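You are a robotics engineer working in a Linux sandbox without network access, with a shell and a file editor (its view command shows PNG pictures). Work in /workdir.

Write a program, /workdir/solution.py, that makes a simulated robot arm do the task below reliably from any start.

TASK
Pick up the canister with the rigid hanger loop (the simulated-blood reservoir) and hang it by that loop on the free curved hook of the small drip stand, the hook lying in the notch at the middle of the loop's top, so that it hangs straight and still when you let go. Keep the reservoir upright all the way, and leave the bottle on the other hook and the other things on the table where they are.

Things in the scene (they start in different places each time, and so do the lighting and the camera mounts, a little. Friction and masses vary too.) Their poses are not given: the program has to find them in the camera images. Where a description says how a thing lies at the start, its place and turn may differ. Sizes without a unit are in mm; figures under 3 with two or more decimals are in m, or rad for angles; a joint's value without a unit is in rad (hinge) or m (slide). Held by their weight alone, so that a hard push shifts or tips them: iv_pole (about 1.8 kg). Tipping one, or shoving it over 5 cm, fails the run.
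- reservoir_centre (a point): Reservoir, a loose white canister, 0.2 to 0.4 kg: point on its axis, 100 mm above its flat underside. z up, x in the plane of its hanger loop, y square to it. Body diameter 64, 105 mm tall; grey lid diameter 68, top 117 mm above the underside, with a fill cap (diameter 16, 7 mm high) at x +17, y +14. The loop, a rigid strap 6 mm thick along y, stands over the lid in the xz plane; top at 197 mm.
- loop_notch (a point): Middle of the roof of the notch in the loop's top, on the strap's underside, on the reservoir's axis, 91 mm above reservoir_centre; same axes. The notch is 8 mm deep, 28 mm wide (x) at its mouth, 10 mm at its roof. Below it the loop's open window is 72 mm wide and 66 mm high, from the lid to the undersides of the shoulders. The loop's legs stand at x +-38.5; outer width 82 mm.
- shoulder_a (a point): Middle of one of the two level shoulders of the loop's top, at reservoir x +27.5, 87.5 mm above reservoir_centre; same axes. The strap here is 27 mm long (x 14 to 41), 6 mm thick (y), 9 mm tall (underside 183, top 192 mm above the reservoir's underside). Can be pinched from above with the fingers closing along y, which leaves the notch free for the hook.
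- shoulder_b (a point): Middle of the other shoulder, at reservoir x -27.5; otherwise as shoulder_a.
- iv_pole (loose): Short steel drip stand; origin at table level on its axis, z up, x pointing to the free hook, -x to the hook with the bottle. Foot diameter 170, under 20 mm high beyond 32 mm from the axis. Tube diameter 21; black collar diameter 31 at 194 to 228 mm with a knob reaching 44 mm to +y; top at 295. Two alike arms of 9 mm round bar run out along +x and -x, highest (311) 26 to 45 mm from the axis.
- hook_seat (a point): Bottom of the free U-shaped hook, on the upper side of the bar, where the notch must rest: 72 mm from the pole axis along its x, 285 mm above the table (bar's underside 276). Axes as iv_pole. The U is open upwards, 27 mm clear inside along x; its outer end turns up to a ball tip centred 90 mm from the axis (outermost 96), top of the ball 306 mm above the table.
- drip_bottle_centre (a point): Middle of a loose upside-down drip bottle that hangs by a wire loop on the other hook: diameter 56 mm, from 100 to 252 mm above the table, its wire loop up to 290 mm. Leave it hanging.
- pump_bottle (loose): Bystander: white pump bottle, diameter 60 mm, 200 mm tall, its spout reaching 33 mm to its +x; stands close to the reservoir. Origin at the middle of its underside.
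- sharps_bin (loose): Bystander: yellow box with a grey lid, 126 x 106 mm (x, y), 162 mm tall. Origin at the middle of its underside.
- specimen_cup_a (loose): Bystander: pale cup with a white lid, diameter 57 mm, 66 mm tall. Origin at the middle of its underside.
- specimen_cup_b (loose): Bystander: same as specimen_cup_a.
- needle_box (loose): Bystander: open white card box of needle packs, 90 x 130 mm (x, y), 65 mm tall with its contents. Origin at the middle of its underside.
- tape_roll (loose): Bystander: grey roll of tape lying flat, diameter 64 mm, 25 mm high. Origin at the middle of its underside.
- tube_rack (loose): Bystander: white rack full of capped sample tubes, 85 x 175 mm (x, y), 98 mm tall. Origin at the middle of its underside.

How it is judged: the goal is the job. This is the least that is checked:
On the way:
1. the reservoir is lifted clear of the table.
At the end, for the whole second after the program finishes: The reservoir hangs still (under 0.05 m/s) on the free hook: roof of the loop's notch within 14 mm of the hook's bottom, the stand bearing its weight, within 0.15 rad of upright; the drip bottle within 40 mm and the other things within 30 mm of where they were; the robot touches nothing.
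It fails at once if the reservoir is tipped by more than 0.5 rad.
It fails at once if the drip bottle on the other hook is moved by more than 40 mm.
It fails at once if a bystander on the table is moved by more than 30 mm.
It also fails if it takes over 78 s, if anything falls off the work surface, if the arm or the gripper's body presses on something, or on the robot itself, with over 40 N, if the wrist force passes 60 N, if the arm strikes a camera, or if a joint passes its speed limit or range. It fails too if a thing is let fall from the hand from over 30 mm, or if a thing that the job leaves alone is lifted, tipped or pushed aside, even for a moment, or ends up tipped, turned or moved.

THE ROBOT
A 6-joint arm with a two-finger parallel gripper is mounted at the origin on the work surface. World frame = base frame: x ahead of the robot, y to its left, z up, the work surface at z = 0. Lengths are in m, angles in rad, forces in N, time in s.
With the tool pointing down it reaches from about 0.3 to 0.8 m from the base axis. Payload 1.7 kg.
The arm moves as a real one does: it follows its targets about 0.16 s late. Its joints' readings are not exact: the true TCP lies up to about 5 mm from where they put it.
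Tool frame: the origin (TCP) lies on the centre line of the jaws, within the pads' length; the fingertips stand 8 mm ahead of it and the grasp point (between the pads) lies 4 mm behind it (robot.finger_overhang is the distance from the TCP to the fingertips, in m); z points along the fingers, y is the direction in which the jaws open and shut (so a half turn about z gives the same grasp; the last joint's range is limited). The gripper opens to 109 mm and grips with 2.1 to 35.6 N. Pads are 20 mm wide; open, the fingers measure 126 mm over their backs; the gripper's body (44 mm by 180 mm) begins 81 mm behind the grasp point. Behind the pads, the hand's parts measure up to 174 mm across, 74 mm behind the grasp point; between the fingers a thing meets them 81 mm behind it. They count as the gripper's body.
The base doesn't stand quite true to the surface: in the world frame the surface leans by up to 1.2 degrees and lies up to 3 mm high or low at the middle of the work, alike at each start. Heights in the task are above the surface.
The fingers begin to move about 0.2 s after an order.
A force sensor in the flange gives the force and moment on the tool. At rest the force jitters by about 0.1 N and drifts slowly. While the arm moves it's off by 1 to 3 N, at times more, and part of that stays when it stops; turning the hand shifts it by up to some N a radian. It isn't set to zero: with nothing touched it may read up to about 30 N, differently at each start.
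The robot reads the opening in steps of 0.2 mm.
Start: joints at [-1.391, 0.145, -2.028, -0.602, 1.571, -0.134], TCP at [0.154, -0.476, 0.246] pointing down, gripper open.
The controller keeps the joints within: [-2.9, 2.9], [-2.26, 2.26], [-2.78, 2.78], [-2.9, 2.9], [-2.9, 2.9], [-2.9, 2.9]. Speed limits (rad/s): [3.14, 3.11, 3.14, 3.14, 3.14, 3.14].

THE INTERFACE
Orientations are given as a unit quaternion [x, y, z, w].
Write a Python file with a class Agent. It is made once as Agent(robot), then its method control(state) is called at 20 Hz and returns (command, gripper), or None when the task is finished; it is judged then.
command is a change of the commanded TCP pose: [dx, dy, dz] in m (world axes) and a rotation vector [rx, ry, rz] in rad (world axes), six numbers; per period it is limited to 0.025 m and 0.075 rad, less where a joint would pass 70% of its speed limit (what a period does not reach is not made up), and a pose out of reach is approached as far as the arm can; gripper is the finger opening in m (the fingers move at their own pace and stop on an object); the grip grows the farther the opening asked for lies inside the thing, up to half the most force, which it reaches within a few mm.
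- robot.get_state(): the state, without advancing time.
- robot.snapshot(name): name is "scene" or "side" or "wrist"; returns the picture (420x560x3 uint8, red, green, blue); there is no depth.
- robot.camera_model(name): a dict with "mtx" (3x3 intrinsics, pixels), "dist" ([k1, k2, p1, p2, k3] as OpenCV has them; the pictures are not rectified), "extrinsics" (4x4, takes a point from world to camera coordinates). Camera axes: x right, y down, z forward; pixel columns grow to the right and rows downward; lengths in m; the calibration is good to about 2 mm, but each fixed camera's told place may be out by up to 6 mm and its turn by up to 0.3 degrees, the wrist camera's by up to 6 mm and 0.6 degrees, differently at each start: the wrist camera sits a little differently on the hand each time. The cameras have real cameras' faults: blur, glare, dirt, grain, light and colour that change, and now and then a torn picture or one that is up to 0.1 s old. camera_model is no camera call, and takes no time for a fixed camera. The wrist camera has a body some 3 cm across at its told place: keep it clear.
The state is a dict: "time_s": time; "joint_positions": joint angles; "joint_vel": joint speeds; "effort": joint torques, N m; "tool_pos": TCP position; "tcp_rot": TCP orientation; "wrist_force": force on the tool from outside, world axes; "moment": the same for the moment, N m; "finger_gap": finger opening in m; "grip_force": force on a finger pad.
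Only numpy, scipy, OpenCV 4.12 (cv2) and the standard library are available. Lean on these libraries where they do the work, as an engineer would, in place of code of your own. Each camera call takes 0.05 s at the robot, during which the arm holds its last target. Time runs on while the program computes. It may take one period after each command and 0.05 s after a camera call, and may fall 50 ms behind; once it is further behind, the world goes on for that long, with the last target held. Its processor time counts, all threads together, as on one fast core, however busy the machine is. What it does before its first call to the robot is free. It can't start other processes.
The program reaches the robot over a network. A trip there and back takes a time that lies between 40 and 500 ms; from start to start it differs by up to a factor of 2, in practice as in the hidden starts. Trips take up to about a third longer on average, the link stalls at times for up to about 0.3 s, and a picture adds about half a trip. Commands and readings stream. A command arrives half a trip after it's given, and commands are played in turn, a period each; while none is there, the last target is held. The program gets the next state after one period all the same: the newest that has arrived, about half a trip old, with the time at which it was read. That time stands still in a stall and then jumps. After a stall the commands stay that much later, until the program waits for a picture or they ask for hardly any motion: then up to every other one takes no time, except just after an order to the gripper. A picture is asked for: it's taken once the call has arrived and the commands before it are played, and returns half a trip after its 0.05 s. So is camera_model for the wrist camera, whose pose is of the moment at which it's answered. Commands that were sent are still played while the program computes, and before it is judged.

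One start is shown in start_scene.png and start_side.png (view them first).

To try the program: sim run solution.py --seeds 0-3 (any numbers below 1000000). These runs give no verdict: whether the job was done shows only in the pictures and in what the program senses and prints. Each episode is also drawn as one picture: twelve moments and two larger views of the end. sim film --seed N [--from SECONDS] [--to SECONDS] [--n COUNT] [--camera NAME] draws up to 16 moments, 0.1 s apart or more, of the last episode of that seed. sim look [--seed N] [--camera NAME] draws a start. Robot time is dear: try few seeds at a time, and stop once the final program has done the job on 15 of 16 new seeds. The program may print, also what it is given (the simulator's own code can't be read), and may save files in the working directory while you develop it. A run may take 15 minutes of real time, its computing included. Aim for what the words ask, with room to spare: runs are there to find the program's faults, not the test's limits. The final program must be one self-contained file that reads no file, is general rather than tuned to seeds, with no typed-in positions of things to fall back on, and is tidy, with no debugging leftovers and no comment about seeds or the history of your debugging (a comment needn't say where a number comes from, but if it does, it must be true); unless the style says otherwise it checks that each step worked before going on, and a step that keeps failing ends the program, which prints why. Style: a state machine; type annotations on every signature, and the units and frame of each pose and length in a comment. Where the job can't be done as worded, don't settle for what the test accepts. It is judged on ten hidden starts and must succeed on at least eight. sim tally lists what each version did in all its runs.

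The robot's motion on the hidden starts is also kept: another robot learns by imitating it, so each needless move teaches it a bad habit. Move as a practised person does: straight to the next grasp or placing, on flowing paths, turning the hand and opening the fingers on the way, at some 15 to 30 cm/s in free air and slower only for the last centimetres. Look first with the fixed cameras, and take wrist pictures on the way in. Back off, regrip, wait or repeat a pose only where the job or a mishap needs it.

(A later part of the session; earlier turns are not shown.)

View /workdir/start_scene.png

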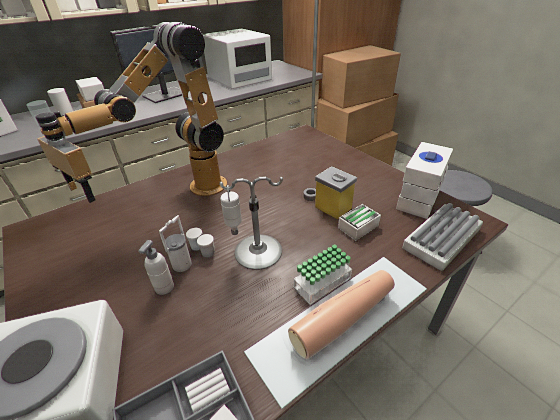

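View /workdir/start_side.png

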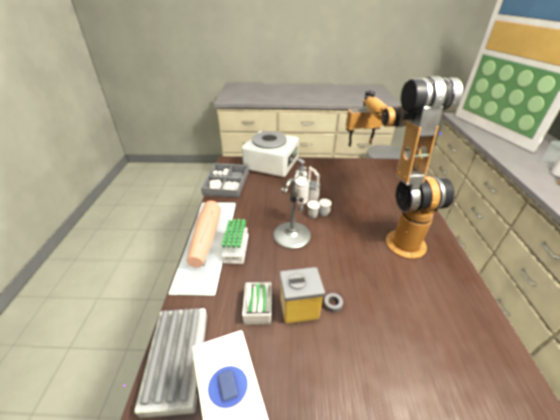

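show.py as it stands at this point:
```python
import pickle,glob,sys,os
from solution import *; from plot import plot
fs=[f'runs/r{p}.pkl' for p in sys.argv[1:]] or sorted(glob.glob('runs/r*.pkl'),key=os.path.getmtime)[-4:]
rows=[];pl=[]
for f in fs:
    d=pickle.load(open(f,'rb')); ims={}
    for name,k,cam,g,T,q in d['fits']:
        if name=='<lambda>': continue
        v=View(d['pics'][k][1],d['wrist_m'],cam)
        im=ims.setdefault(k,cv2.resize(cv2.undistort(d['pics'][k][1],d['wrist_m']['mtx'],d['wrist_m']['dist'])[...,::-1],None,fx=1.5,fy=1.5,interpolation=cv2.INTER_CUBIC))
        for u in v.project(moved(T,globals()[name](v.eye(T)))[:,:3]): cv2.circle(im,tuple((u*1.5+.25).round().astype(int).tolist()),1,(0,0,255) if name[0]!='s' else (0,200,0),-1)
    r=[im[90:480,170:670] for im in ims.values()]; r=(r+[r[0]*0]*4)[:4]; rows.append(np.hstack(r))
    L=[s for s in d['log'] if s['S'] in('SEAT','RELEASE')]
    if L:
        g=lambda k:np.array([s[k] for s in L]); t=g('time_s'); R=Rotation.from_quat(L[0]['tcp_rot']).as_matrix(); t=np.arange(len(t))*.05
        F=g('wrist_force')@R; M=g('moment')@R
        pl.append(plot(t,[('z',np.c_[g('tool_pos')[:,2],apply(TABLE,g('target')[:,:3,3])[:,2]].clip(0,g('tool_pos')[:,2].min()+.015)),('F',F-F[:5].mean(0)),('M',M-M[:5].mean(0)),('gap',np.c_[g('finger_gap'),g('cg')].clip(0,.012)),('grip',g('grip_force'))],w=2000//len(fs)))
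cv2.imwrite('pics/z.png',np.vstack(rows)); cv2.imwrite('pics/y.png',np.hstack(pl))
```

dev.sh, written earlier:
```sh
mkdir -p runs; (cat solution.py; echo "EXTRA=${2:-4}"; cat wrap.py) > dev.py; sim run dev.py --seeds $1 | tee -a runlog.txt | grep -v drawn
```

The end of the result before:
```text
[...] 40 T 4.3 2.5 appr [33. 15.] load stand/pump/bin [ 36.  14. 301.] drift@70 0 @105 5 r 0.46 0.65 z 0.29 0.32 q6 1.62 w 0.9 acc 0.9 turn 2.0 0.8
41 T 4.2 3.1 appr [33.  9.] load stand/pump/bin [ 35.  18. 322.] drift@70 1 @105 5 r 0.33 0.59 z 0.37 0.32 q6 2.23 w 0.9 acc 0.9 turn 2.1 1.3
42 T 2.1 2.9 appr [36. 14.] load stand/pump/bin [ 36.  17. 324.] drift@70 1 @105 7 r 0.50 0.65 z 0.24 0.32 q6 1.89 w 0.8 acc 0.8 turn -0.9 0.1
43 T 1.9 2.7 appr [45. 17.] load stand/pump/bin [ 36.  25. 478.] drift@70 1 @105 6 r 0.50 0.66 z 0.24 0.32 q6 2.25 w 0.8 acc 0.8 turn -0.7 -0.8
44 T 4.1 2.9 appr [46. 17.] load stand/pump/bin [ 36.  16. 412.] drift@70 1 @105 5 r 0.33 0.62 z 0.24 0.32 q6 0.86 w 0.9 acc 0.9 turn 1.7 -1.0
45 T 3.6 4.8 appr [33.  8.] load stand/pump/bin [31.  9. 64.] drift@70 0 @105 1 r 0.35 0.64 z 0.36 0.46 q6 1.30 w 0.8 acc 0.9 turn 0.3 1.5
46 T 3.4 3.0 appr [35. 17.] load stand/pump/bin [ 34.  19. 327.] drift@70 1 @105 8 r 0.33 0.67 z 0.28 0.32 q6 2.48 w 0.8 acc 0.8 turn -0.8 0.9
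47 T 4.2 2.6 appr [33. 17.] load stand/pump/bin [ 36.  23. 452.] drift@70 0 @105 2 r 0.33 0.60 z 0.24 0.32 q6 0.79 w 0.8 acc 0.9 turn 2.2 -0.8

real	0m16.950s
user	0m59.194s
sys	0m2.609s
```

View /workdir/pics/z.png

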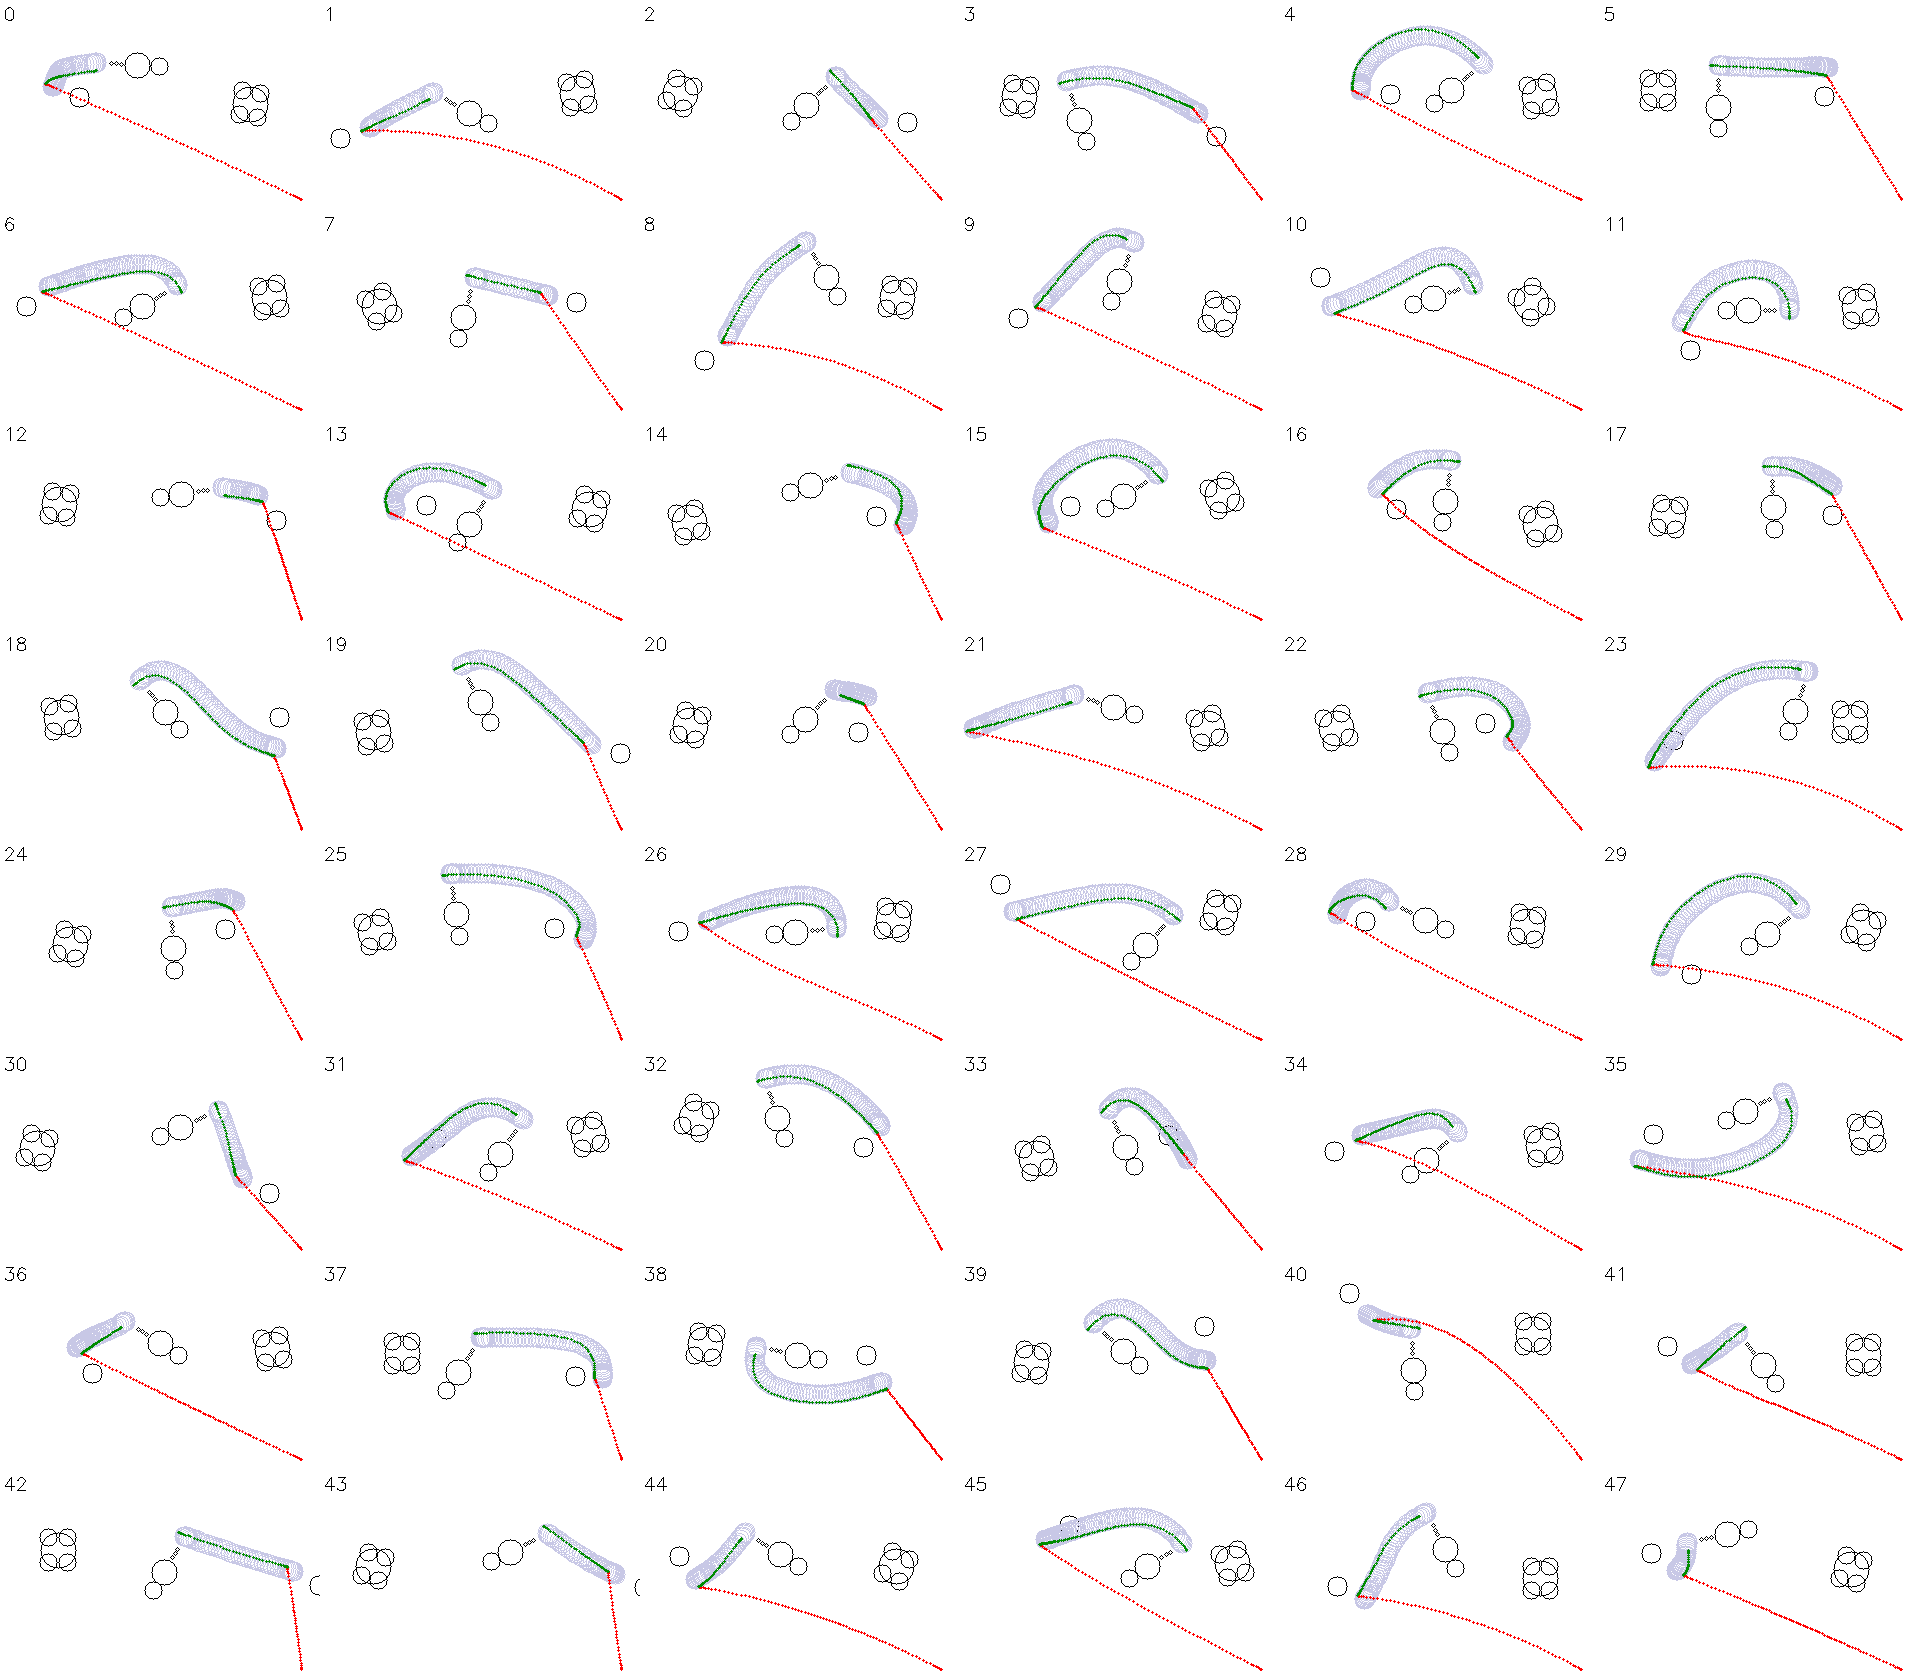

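```bash
cd /workdir; bash dev.sh 109,111,119,126 1 | grep -v "fit reser"; cat > diff.py <<'E'
import pickle,glob,os,sys,numpy as np,cv2
o=[]
for f in sorted(glob.glob('runs/r*.pkl'),key=os.path.getmtime)[-4:]:
    d=pickle.load(open(f,'rb')); s=[p[1].astype(float).mean(2) for p in d['pics'] if p[0]=='scene']; a,b=[x*100/x.mean() for x in(s[0],s[-1])]
    o.append(cv2.resize(np.dstack([b,b,a])[100:340,100:450].clip(0,255).astype(np.uint8),None,fx=2.6,fy=2.6,interpolation=cv2.INTER_CUBIC))
cv2.imwrite('pics/z.png',np.vstack([np.hstack(o[:2]),np.hstack(o[2:])]))
E
python3 show.py; python3 diff.py; awk 'length>100{print FILENAME": "FNR": "length}' solution.py
```

View /workdir/pics/z.png

View /workdir/pics/y.png

```bash
cd /workdir; sed -n 1,150p solution.py; echo ......; sed -n '/^# -* paths/,/^def spline_basis/p;/^class State/,/def pinch/p' solution.py
```

```text
seed 109: ran (20.12 s, 1.08 s of it while the program computed)
  peaks (forces smoothed over 0.04 s; joint_speed as a share of its limit): {'wrist_N': 4.71, 'joint_speed': 0.3}
  printed:
      fit <lambda>          q 0.90 d [ 1.2  6.7 -0.8] [-0.006  0.008  0.01 ] 0.05s
      fit held_outline      q 0.75 d [-0.2 -0.2  0.2] [0.    0.006 0.002] 0.02s
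      fit stand_outline     q 0.60 d [-7.8 -1.2  0.4] [-0.002  0.003 -0.006] 0.12s
      fit held_outline      q 0.67 d [0.1 0.1 0.1] [ 0.008 -0.005  0.   ] 0.02s
      fit stand_outline     q 0.58 d [0.9 0.  1.8] [ 0.004 -0.004 -0.   ] 0.05s
      touch -2.9
    The reservoir hangs on the hook: notch 1.9 mm from the seat, lean 0.020 rad, sway 0.026 rad
    SURVEY 0.0 APPROACH 0.0 SIGHT_LOOP 5.6 GRASP 5.9 CARRY 7.8 SIGHT_HOOK 10.8 THREAD 11.2 ALIGN 12.8 SEAT 13.1 RELEASE 16.2 VERIFY 17.4 DONE 17.8
    pid 30043
seed 111: ran (20.49 s, 1.12 s of it while the program computed)
  peaks (forces smoothed over 0.04 s; joint_speed as a share of its limit): {'wrist_N': 4.31, 'joint_speed': 0.27}
  printed:
      fit <lambda>          q 0.91 d [-2.1  1.8 -0.7] [-0.002  0.007 -0.005] 0.04s
      fit held_outline      q 0.93 d [ 1.4 -0.   0.2] [0.002 0.003 0.003] 0.03s
      fit stand_outline     q 0.59 d [-8.1 -1.5 -1.3] [-0.001 -0.011 -0.038] 0.13s
      fit held_outline      q 0.79 d [0.  0.1 0.1] [ 0.    -0.004 -0.004] 0.03s
      fit stand_outline     q 0.56 d [-0.5  0.2 -0.9] [ 0.001 -0.003  0.006] 0.05s
      touch 3.0
    The reservoir hangs on the hook: notch 4.6 mm from the seat, lean 0.025 rad, sway 0.018 rad
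    SURVEY 0.0 APPROACH 0.0 SIGHT_LOOP 5.2 GRASP 5.5 CARRY 7.3 SIGHT_HOOK 12.3 THREAD 12.6 ALIGN 14.1 SEAT 14.4 RELEASE 16.4 VERIFY 17.7 DONE 18.0
    pid 30040
seed 119: ran (17.09 s, 1.07 s of it while the program computed)
  peaks (forces smoothed over 0.04 s; joint_speed as a share of its limit): {'wrist_N': 4.3, 'joint_speed': 0.35}
  printed:
      fit <lambda>          q 0.90 d [-4.6  2.7 -1.9] [-0.005 -0.004  0.009] 0.04s
      fit held_outline      q 0.70 d [2.2 0.2 0.2] [-0.002  0.009  0.   ] 0.02s
      fit stand_outline     q 0.64 d [ 2.4 -2.1 -0.7] [ 0.004  0.003 -0.006] 0.12s
      fit held_outline      q 0.72 d [ 0.1 -0.   0.1] [ 0.     0.001 -0.001] 0.04s
      fit stand_outline     q 0.62 d [-0.2 -0.1 -0.7] [ 0.    -0.     0.003] 0.08s
      touch 0.0
    The reservoir hangs on the hook: notch 2.4 mm from the seat, lean 0.003 rad, sway 0.002 rad
    SURVEY 0.0 APPROACH 0.0 SIGHT_LOOP 3.3 GRASP 3.6 CARRY 5.5 SIGHT_HOOK 8.2 THREAD 8.5 ALIGN 9.9 SEAT 10.1 RELEASE 12.8 VERIFY 14.1 DONE 14.4
    pid 30041
seed 126: ran (18.12 s, 1.01 s of it while the program computed)
  peaks (forces smoothed over 0.04 s; joint_speed as a share of its limit): {'wrist_N': 5.44, 'joint_speed': 0.29}
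  printed:
      fit <lambda>          q 0.84 d [-1.4 -1.4  0.7] [-0.005  0.006 -0.001] 0.07s
      fit held_outline      q 0.96 d [-0.7  0.   0.2] [-0.001  0.004  0.003] 0.03s
      fit stand_outline     q 0.64 d [-7.9  1.5 -0.6] [-0.005 -0.001 -0.011] 0.11s
      fit held_outline      q 0.82 d [ 0.   0.1 -0. ] [ 0.002  0.001 -0.003] 0.02s
      fit stand_outline     q 0.57 d [2.3 1.8 1. ] [-0.002  0.005  0.024] 0.05s
      touch 1.9
    The reservoir hangs on the hook: notch 2.2 mm from the seat, lean 0.014 rad, sway 0.011 rad
    SURVEY 0.0 APPROACH 0.0 SIGHT_LOOP 4.0 GRASP 4.3 CARRY 6.3 SIGHT_HOOK 10.0 THREAD 10.3 ALIGN 11.9 SEAT 12.2 RELEASE 14.0 VERIFY 15.4 DONE 15.7
    pid 30042
4 run
solution.py: 396: 101
solution.py: 453: 101
solution.py: 849: 101
solution.py: 871: 102
```

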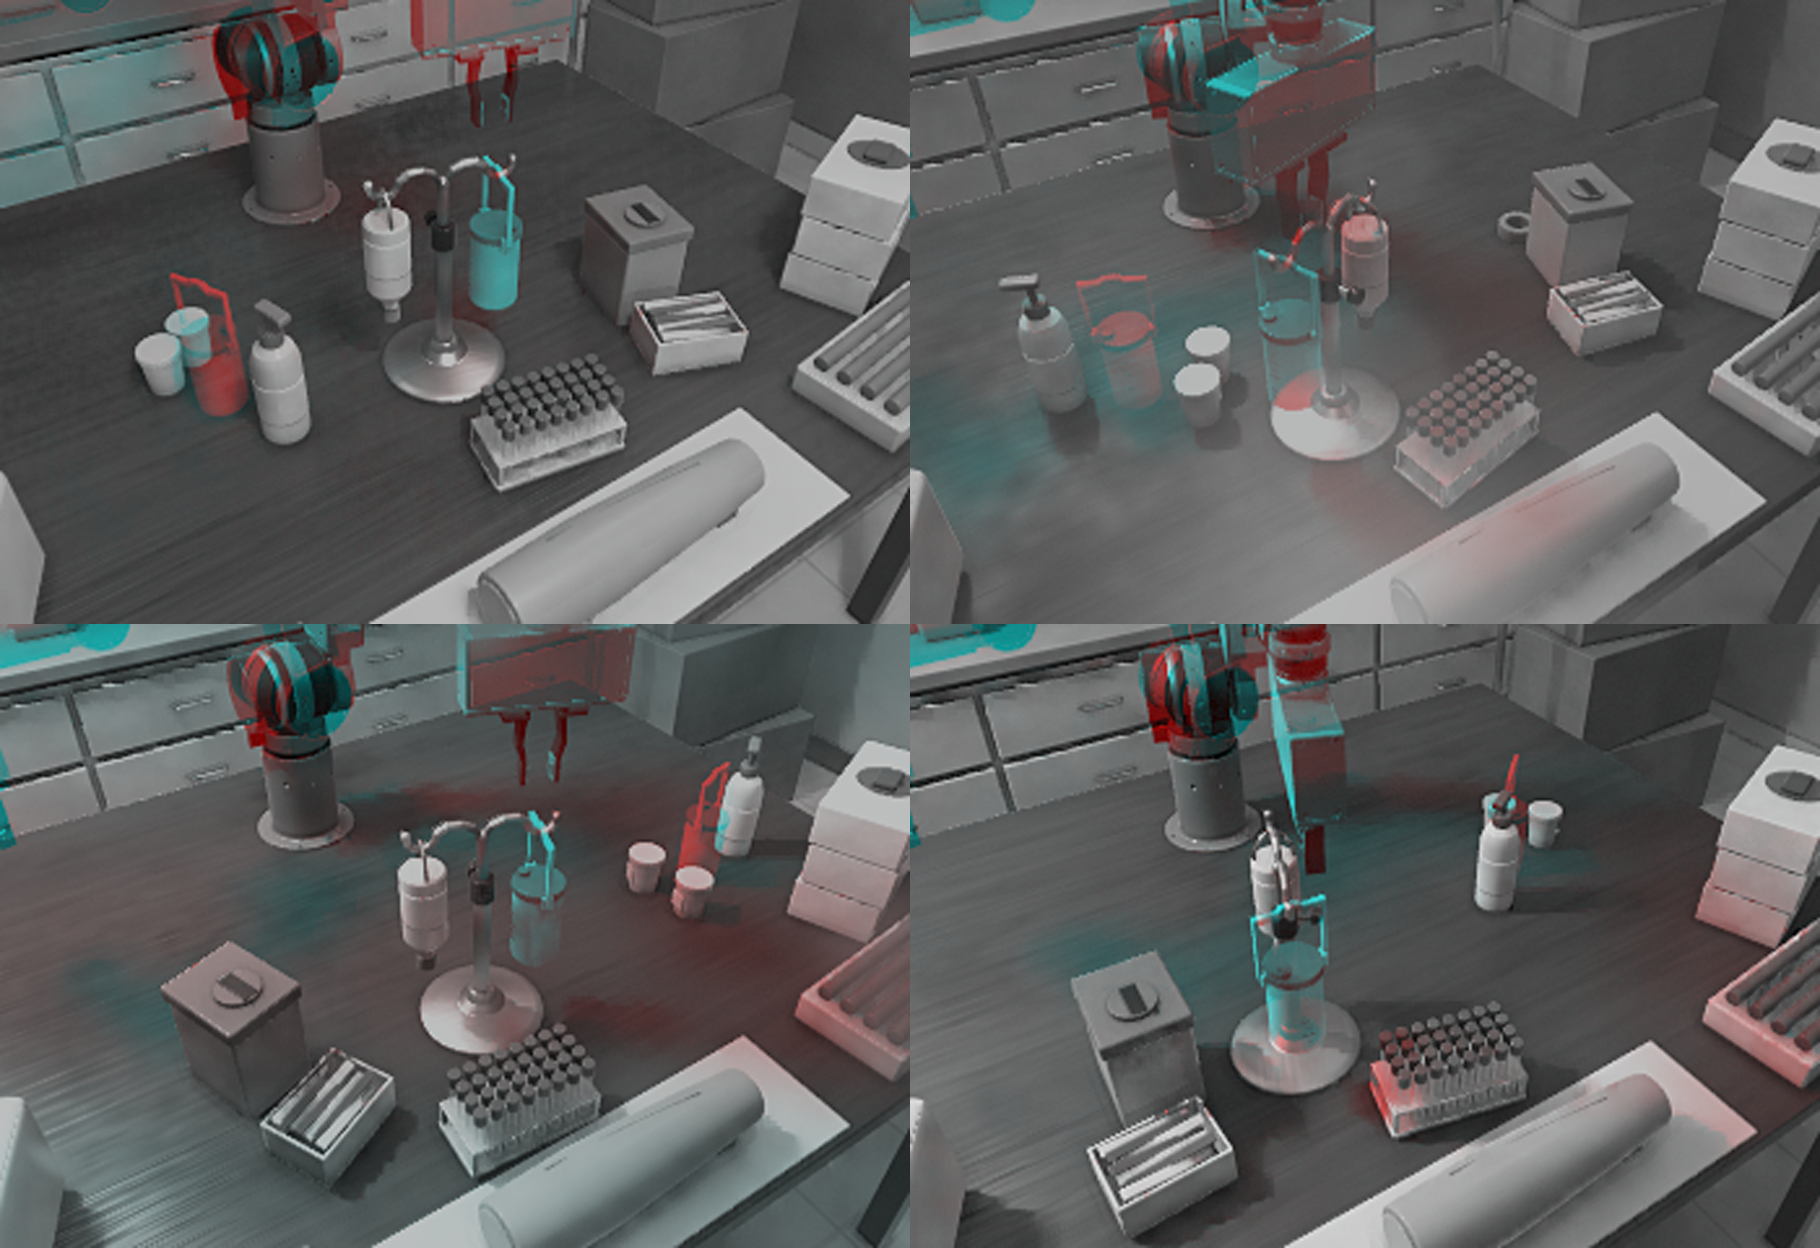

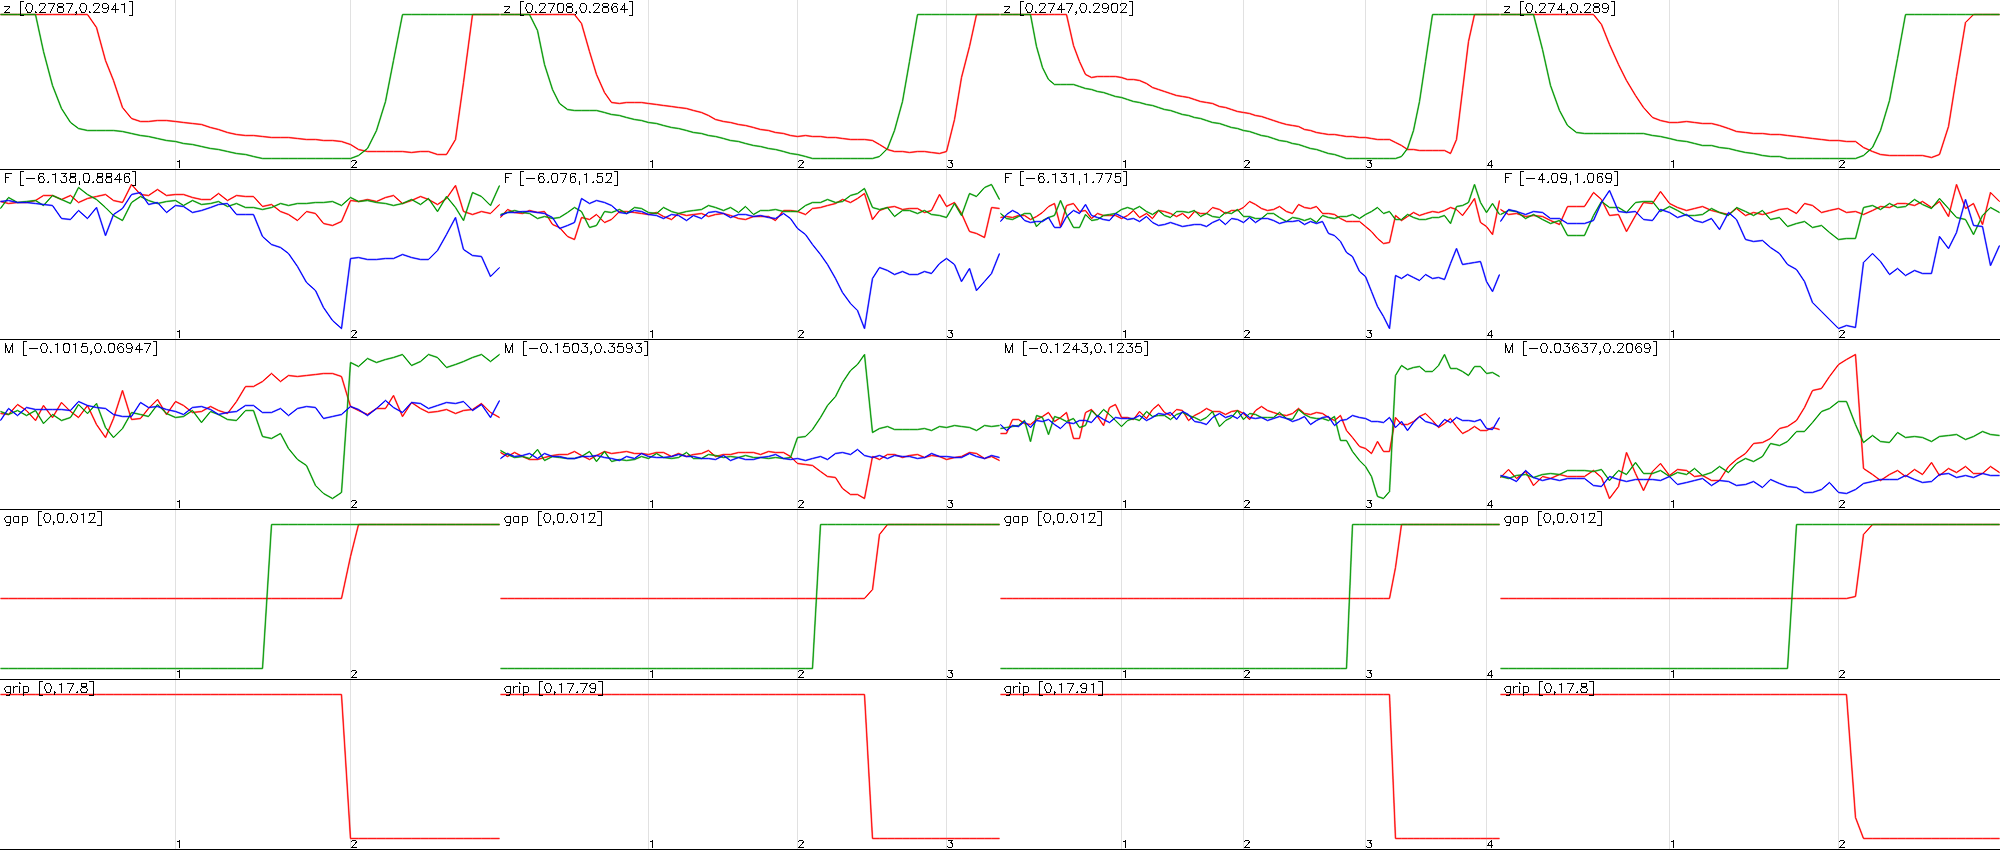

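```text
"""Hang the reservoir by its loop on the free hook of the drip stand.

The fixed cameras find things roughly and the wrist camera finds them exactly, both by
matching outlines of known shape to the edges in the pictures. The loop is pinched by one
shoulder, threaded over the hook's tip and lowered until the hook takes the weight.

Units are m, rad, N and s unless a name or comment says otherwise. A pose is a 4x4 matrix
that takes points from a thing's own frame to the table frame, unless its comment names
another frame. The table frame is the world frame levelled to the work surface.
"""
from __future__ import annotations

from collections.abc import Callable, Generator, Sequence
from dataclasses import dataclass
from enum import Enum, auto
from functools import cached_property
from typing import Any

import cv2
import numpy as np
from scipy.interpolate import BSpline
from scipy.ndimage import uniform_filter1d
from scipy.optimize import differential_evolution, least_squares
from scipy.spatial import KDTree
from scipy.spatial.transform import Rotation

cv2.setNumThreads(1)

Array = np.ndarray
Vector = Sequence[float] | Array
Command = tuple[Array, float]

# ---------------------------------------------------------------- geometry


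def rigid(shift: Vector = (0, 0, 0), turn: Vector = (0, 0, 0)) -> Array:
    """Pose from a translation (m) and a rotation vector (rad)."""
    pose = np.eye(4)
    pose[:3, :3] = Rotation.from_rotvec(np.array(turn, float)).as_matrix()
    pose[:3, 3] = shift
    return pose


def apply(pose: Array, points: Vector) -> Array:
    """Points (m) taken through a pose."""
    return np.asarray(points) @ pose[:3, :3].T + pose[:3, 3]


def nudged(pose: Array, pivot: Array, change: Array) -> Array:
    """The pose shifted (change[:3], m) and turned (change[3:], rad) about a pivot, in own axes."""
    return pose @ rigid(pivot + change[:3], change[3:]) @ rigid(-pivot)


def standing(place: Vector, yaw: float) -> Array:
    """Pose of a thing that stands on the table at place (x, y in m, table frame)."""
    return rigid((place[0], place[1], 0), (0, 0, yaw))


def heading(pose: Array) -> float:
    """Direction of the pose's x axis about the vertical, rad."""
    return float(np.arctan2(pose[1, 0], pose[0, 0]))


def wrap(angle: float) -> float:
    """The angle brought into -pi..pi."""
    return (angle + np.pi) % (2 * np.pi) - np.pi


def span(half: float, step: float) -> Array:
    """Even steps from -half to half."""
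    count = round(half / step)
    return np.arange(-count, count + 1) * step


def grid(*axes: Vector) -> Array:
    """Every combination of the axes' values, one per row."""
    return np.stack(np.meshgrid(*axes, indexing="ij"), -1).reshape(-1, len(axes))


# ---------------------------------------------------------------- the cell and the job

PERIOD = 0.05
# Table frame in the world frame: the surface's fixed lean, measured with the wrist camera.
TABLE = rigid((0, 0, 0.008), (0.010, 0.015, 0))
REACH = (0.33, 0.76)  # m from the base axis, for paths of the TCP
WRIST_OFFSET = 0.065  # m that the TCP lies to the side of the arm's plane
WRIST_TURN = 2.6  # rad that plans may ask of the last joint

NOTCH = np.array([0, 0, 0.191])  # m, reservoir frame (origin in the middle of its underside)
SHOULDER = np.array([-0.0265, 0, 0.1875])  # m, reservoir frame: where the pads pinch
BESIDE = (0.075, 0.135)  # m between the axes of the reservoir and the pump bottle
SEAT = np.array([0.072, 0, 0.285])  # m, stand frame
HALF_TURN = rigid(turn=(0, 0, np.pi))
HANG_TURNS = (np.pi / 2, -np.pi / 2)  # rad, headings of the hanging reservoir in the stand frame
# TCP in the reservoir frame: fingers down, the notch on the wrist camera's side of them.
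GRASP = rigid(SHOULDER - (0, 0, 0.004), (np.pi, 0, 0))

LOOK_HEIGHT = 0.06  # m above the grasp, where the loop is photographed
GATE_DISTANCES = (0.138, 0.128, 0.118)  # m from the stand's axis, where threading may begin
THREAD_HEIGHT = 0.042  # m of the notch above the seat while the hook's tip passes the window
HOVER_HEIGHT = 0.026  # m of the notch above the seat, past the tip
RETREAT_HEIGHT = 0.07  # m the hand rises after letting go
OPEN_GAP, RELEASE_GAP = 0.044, 0.030  # m between the pads
STRAP_GAP = (0.003, 0.010)  # m between pads that hold the strap

TURN_SPEED = 1.0  # rad/s
CLEARANCE = 0.035  # m that paths try to keep from things
TOUCH_SPEED = 0.0035  # m/s while the hand feels for the seat
TOUCH_RANGE = 0.004  # m above the seat from which it does
TOUCH_LEAD = 0.0017  # m that the target may then lie below the hand
TOUCH_FORCE = 1.3  # N that tell that the hook bears
SEAT_TOLERANCE = 0.007  # m between the notch and the seat that still count as seated
MAX_LEAN, MAX_SWAY = 0.07, 0.05  # rad: the hanging reservoir's tilt, and the range it sways over
MAX_TRIES = 3


@dataclass(frozen=True)
class Pace:
    """Limits of a move."""

    speed: float  # m/s
    accel: float  # m/s^2
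    bump: float  # N of sudden change in the wrist force that stop it


FREE, LADEN, CLOSE = Pace(0.29, 0.7, 12.0), Pace(0.23, 0.5, 12.0), Pace(0.12, 0.45, 5.0)


def upright(notch: Array, yaw: float) -> Array:
    """Pose of the upright reservoir with its notch at a point (m, table frame)."""
    return rigid(notch, (0, 0, yaw)) @ rigid(-NOTCH)


# ---------------------------------------------------------------- outlines
# An outline has one row per edge sample: a point (m) and the edge's unit direction there.


def line(start: Vector, end: Vector, count: int) -> Array:
    """Outline of a straight edge."""
    along = np.subtract(end, start)
    points = start + (np.arange(count)[:, None] + 0.5) / count * along
    return np.c_[points, np.tile(along / np.linalg.norm(along), (count, 1))]


def chain(corners: Vector, step: float) -> Array:
    """Outline of joined straight edges, sampled about every step (m)."""
    corners = np.asarray(corners)
    return np.vstack([line(a, b, max(2, round(np.linalg.norm(b - a) / step)))
                      for a, b in zip(corners, corners[1:])])

......
# ---------------------------------------------------------------- paths
# Solids are sets of upright posts, one per row: x, y, radius, bottom, top (m).

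# In a frame at the TCP with z up and x as the tool's.
HAND_POSTS = np.array([(0, 0, 0.032, -0.008, 0.08), (0.07, 0, 0.025, 0.13, 0.25)]
                      + [(0, y, 0.03, 0.07, 0.25) for y in (-0.065, 0, 0.065)])
LOAD_POSTS = np.array([(-SHOULDER[0], 0, 0.035, -0.184, -0.06)]
                      + [(x - SHOULDER[0], 0, 0.006, -0.08, 0.014) for x in span(0.038, 0.019)])
# In the stand's frame: tube with knob, drip bottle, arms.
STAND_POSTS = np.array([(0, 0, 0.045, 0, 0.311), (-0.072, 0, 0.03, 0.10, 0.311)]
                       + [(x, 0, 0.008, 0.276, 0.311) for x in (0.056, 0.072, 0.088)])
DRIP_POST = np.array([(-0.072, 0, 0.028, 0.14, 0.252)])
# In their own frames: the reservoir's body, and the pump bottle with and without its head.
CANISTER_POST = np.array([(0, 0, 0.034, 0, 0.117)])
PUMP_POST = np.array([(0, 0, 0.036, 0, 0.2)])
PUMP_BODY_POST = np.array([(0, 0, 0.03, 0, 0.135)])
# In the sharps bin's frame.
BIN_POSTS = np.array([(0, 0, 0.06, 0, 0.162)]
                     + [(x, y, 0.03, 0, 0.162) for x in (-0.041, 0.041) for y in (-0.031, 0.031)])


def posts_at(pose: Array, posts: Array) -> Array:
    """The posts of a thing that stands at the pose, in the table frame."""
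    return np.c_[posts[:, :2] @ pose[:2, :2].T + pose[:2, 3], posts[:, 2:]]


def clearance(points: Array, yaws: Array, body: Array, obstacles: Array) -> Array:
    """Least distance (m) from the body to the obstacles at each TCP point and hand heading."""
    points, body, obstacles = np.float32(points), np.float32(body), np.float32(obstacles)
    cos, sin = np.float32([np.cos(yaws), np.sin(yaws)])[..., None]
    x = (points[..., :1] + cos * body[:, 0] - sin * body[:, 1])[..., None] - obstacles[:, 0]
    y = (points[..., 1:2] + sin * body[:, 0] + cos * body[:, 1])[..., None] - obstacles[:, 1]
    z = points[..., 2, None, None]
    beside = np.sqrt(x * x + y * y) - body[:, 2:3] - obstacles[:, 2]
    over = z + (body[:, 3:4] - obstacles[:, 4])
    under = (obstacles[:, 3] - body[:, 4:]) - z
    # The lid is meant to pass close under the hook, so room overhead counts for more.
    return np.maximum(beside, np.maximum(over, 2.5 * under)).min((-1, -2))


def spline_basis(size: int, count: int = 160) -> Array:
class State(Enum):
    SURVEY = auto()
    APPROACH = auto()
    SIGHT_LOOP = auto()
    GRASP = auto()
    CARRY = auto()
    SIGHT_HOOK = auto()
    THREAD = auto()
    ALIGN = auto()
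    SEAT = auto()
    RELEASE = auto()
    VERIFY = auto()
    REGRIP = auto()
    DONE = auto()
    FAILED = auto()


Step = Generator[Command, None, State]
Motion = Generator[Command, None, bool]


class Agent:
    """Each state is a generator that yields commands and returns the next state."""

    def __init__(self, robot: Any) -> None:
        self.robot = robot
        self.reading: dict[str, Any] = {}  # the newest state of the robot
        self.failures: dict[State, int] = {}
        self.state = State.SURVEY
        self.program = self.run()
        self.gap = 0.109  # m, the finger opening asked for
        self.target = np.eye(4)  # commanded pose of the TCP
        self.yaw = 0.0  # rad, the commanded heading of the hand, not wrapped
        self.lens: dict[str, Any] = {}  # the wrist camera's model
        self.mount = np.eye(4)  # wrist camera in the tool frame
        self.fixed_views: list[View] = []
        self.stand_views: list[View] = []
        self.candidates: list[Array] = []  # rough poses that the reservoir may have
        self.reservoir = np.eye(4)  # its pose when last seen out of the hand
        self.held = np.linalg.inv(GRASP)  # its pose in the tool frame
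        self.pivot = SHOULDER  # m, reservoir frame: the point whose place in the hand is known
        self.stand = np.eye(4)
        self.bin = np.eye(4)
        self.pumps = np.empty((0, 5))  # posts where the pump bottle may stand, table frame
        self.hang_turn = 0.0  # rad, the hanging reservoir's heading in the stand's frame

    def control(self, state: dict[str, Any]) -> Command | None:
        self.reading = state
        return next(self.program, None)

    def run(self) -> Generator[Command, None, None]:
        steps: dict[State, Callable[[], Step]] = {
            State.SURVEY: self.survey, State.APPROACH: self.approach,
            State.SIGHT_LOOP: self.sight_loop, State.GRASP: self.grasp, State.CARRY: self.carry,
            State.SIGHT_HOOK: self.sight_hook, State.THREAD: self.thread, State.ALIGN: self.align,
            State.SEAT: self.seat, State.RELEASE: self.release, State.VERIFY: self.verify,
            State.REGRIP: self.regrip}
        self.target = self.tool()
        self.yaw = heading(self.target)
        while self.state in steps:
            self.state = yield from steps[self.state]()

    def retry(self, reason: str, resume: State) -> State:
        """Count a failure of the present state; resume as given, or give up if it keeps failing."""
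        count = self.failures[self.state] = self.failures.get(self.state, 0) + 1
        if count < MAX_TRIES:
            print(f"{self.state.name}: {reason}; trying again")
            return resume
        return self.give_up(reason)

    def give_up(self, reason: str) -> State:
        print(f"Stopped in {self.state.name}: {reason}")
        return State.FAILED

    # ------------------------------------------------------------ sensing

    def tool(self) -> Array:
        """Pose of the TCP as read."""
        turn = Rotation.from_quat(self.reading["tcp_rot"]).as_rotvec()
        return np.linalg.inv(TABLE) @ rigid(self.reading["tool_pos"], turn)

    def gripping(self) -> bool:
        """Whether the pads press on something as thick as the strap."""
        return (STRAP_GAP[0] < self.reading["finger_gap"] < STRAP_GAP[1]
                and self.reading["grip_force"] > 8)

    def fixed_view(self, name: str) -> View:
        model = self.robot.camera_model(name)
        return View(self.robot.snapshot(name), model, np.linalg.inv(model["extrinsics"] @ TABLE))

    def wrist_picture(self) -> Generator[Command, None, tuple[Array, Array]]:
        """A picture taken once the arm has caught up with its target, and the camera's pose."""
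        yield from self.hold(0.3)
        image = self.robot.snapshot("wrist")
        self.reading = self.robot.get_state()
        return image, self.tool() @ self.mount

    def obstacles(self) -> Array:
        """Posts of the things too tall to carry the reservoir over at threading height."""
        return np.vstack([posts_at(self.stand, STAND_POSTS), posts_at(self.bin, BIN_POSTS),
                          self.pumps])

    # ------------------------------------------------------------ moving

    def command(self, pose: Array) -> Command:
        """The command that takes the TCP's target to the pose."""
        turn = Rotation.from_matrix(pose[:3, :3] @ self.target[:3, :3].T).as_rotvec()
        shift = pose[:3, 3] - self.target[:3, 3]
        self.yaw += wrap(heading(pose) - self.yaw)
        self.target = pose
        return np.r_[TABLE[:3, :3] @ shift, TABLE[:3, :3] @ turn], self.gap

    def hold(self, seconds: float) -> Generator[Command, None, None]:
        for _ in range(round(seconds / PERIOD)):
            yield self.command(self.target)

    def follow(self, points: Array, goal: Array, pace: Pace,
               yaw: float | None = None, turning: Vector = (0, 1)) -> Motion:
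        """Move the TCP along the points to the goal pose; stop and return False on a bump.

        `yaw` is the goal's unwrapped heading, for turns that must go a given way round.
        """
        start = self.target[:3, :3]
        swing = wrap(heading(goal) - self.yaw) if yaw is None else yaw - self.yaw
        tilt = Rotation.from_matrix(start.T @ rigid(turn=(0, 0, -swing))[:3, :3]
                                    @ goal[:3, :3]).as_rotvec()
        shares = turn_share(len(points), *turning)
        knots, forces = np.arange(len(points)), []
        for index in schedule(points, shares * (abs(swing) + np.linalg.norm(tilt)), pace):
            share = np.interp(index, knots, shares)
            pose = rigid([np.interp(index, knots, axis) for axis in points.T], (0, 0, swing * share))
            pose[:3, :3] = pose[:3, :3] @ start @ Rotation.from_rotvec(tilt * share).as_matrix()
            yield self.command(pose)
            # The sensor's offset turns with the hand, so forces are compared in tool axes.
            forces.append(self.tool()[:3, :3].T @ self.reading["wrist_force"])
            if len(forces) > 6 and np.linalg.norm(
                    np.mean(forces[-2:], 0) - np.mean(forces[-14:-4], 0)) > pace.bump:
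                return False
        return True

    def move(self, goal: Array, pace: Pace, via: Sequence[Array] = ()) -> Motion:
        """A short move to the goal pose, curving by the via points (m, table frame)."""
        points = spline_basis(len(via) + 2) @ [self.target[:3, 3], *via, goal[:3, 3]]
        return (yield from self.follow(points, goal, pace))

    def aimed(self, pose: Array) -> Array:
        """The target that brings the TCP's reading to the pose; the arm must be at rest."""
        aim = pose.copy()
        aim[:3, 3] += self.target[:3, 3] - self.tool()[:3, 3]
        return aim

    def hanging(self, out: float, up: float) -> Array:
        """TCP pose that holds the reservoir upright with its notch `out` and `up` (m) of the seat."""
        notch = apply(self.stand, SEAT + (out, 0, up))
        return upright(notch, heading(self.stand) + self.hang_turn) @ np.linalg.inv(self.held)

    def choose_grasp(self, reservoir: Array) -> tuple[Array, float]:
        """The reservoir's pose, turned for the handier shoulder, and the hand's heading for it."""
        seat = apply(self.stand, SEAT)
        at_hook = [hand_heading(heading(self.stand) + turn, seat) for turn in HANG_TURNS]
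        options = []
        for pose in (reservoir, reservoir @ HALF_TURN):
            place = (pose @ GRASP)[:3, 3]
            yaw = hand_heading(heading(pose), place)
            room = clearance(place, np.array(yaw), HAND_POSTS, posts_at(self.stand, STAND_POSTS))
            cost = (turn_cost(self.yaw, yaw, place) + 200 * max(CLEARANCE - room, 0)
                    + 1.5 * min(turn_cost(yaw, later, seat) for later in at_hook))
            options.append((cost, pose, yaw))
        return min(options, key=lambda option: option[0])[1:]

    def choose_gate(self) -> tuple[Array, float]:
        """The TCP pose in front of the hook and its heading: least turning, most room."""
        options = []
        for turn, distance in grid(HANG_TURNS, GATE_DISTANCES):
            self.hang_turn = turn
            gate = self.hanging(distance - SEAT[0], THREAD_HEIGHT)
            yaw = hand_heading(heading(gate), gate[:3, 3])
            room = clearance(gate[:3, 3], np.array(yaw), LOAD_POSTS, self.obstacles())
            cost = turn_cost(self.yaw, yaw, apply(self.stand, SEAT)) + 20 * max(CLEARANCE - room, 0)
            options.append((cost, turn, gate, yaw))
        _, self.hang_turn, gate, yaw = min(options, key=lambda option: option[0])
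        return gate, yaw

    def pinch(self) -> Motion:
```

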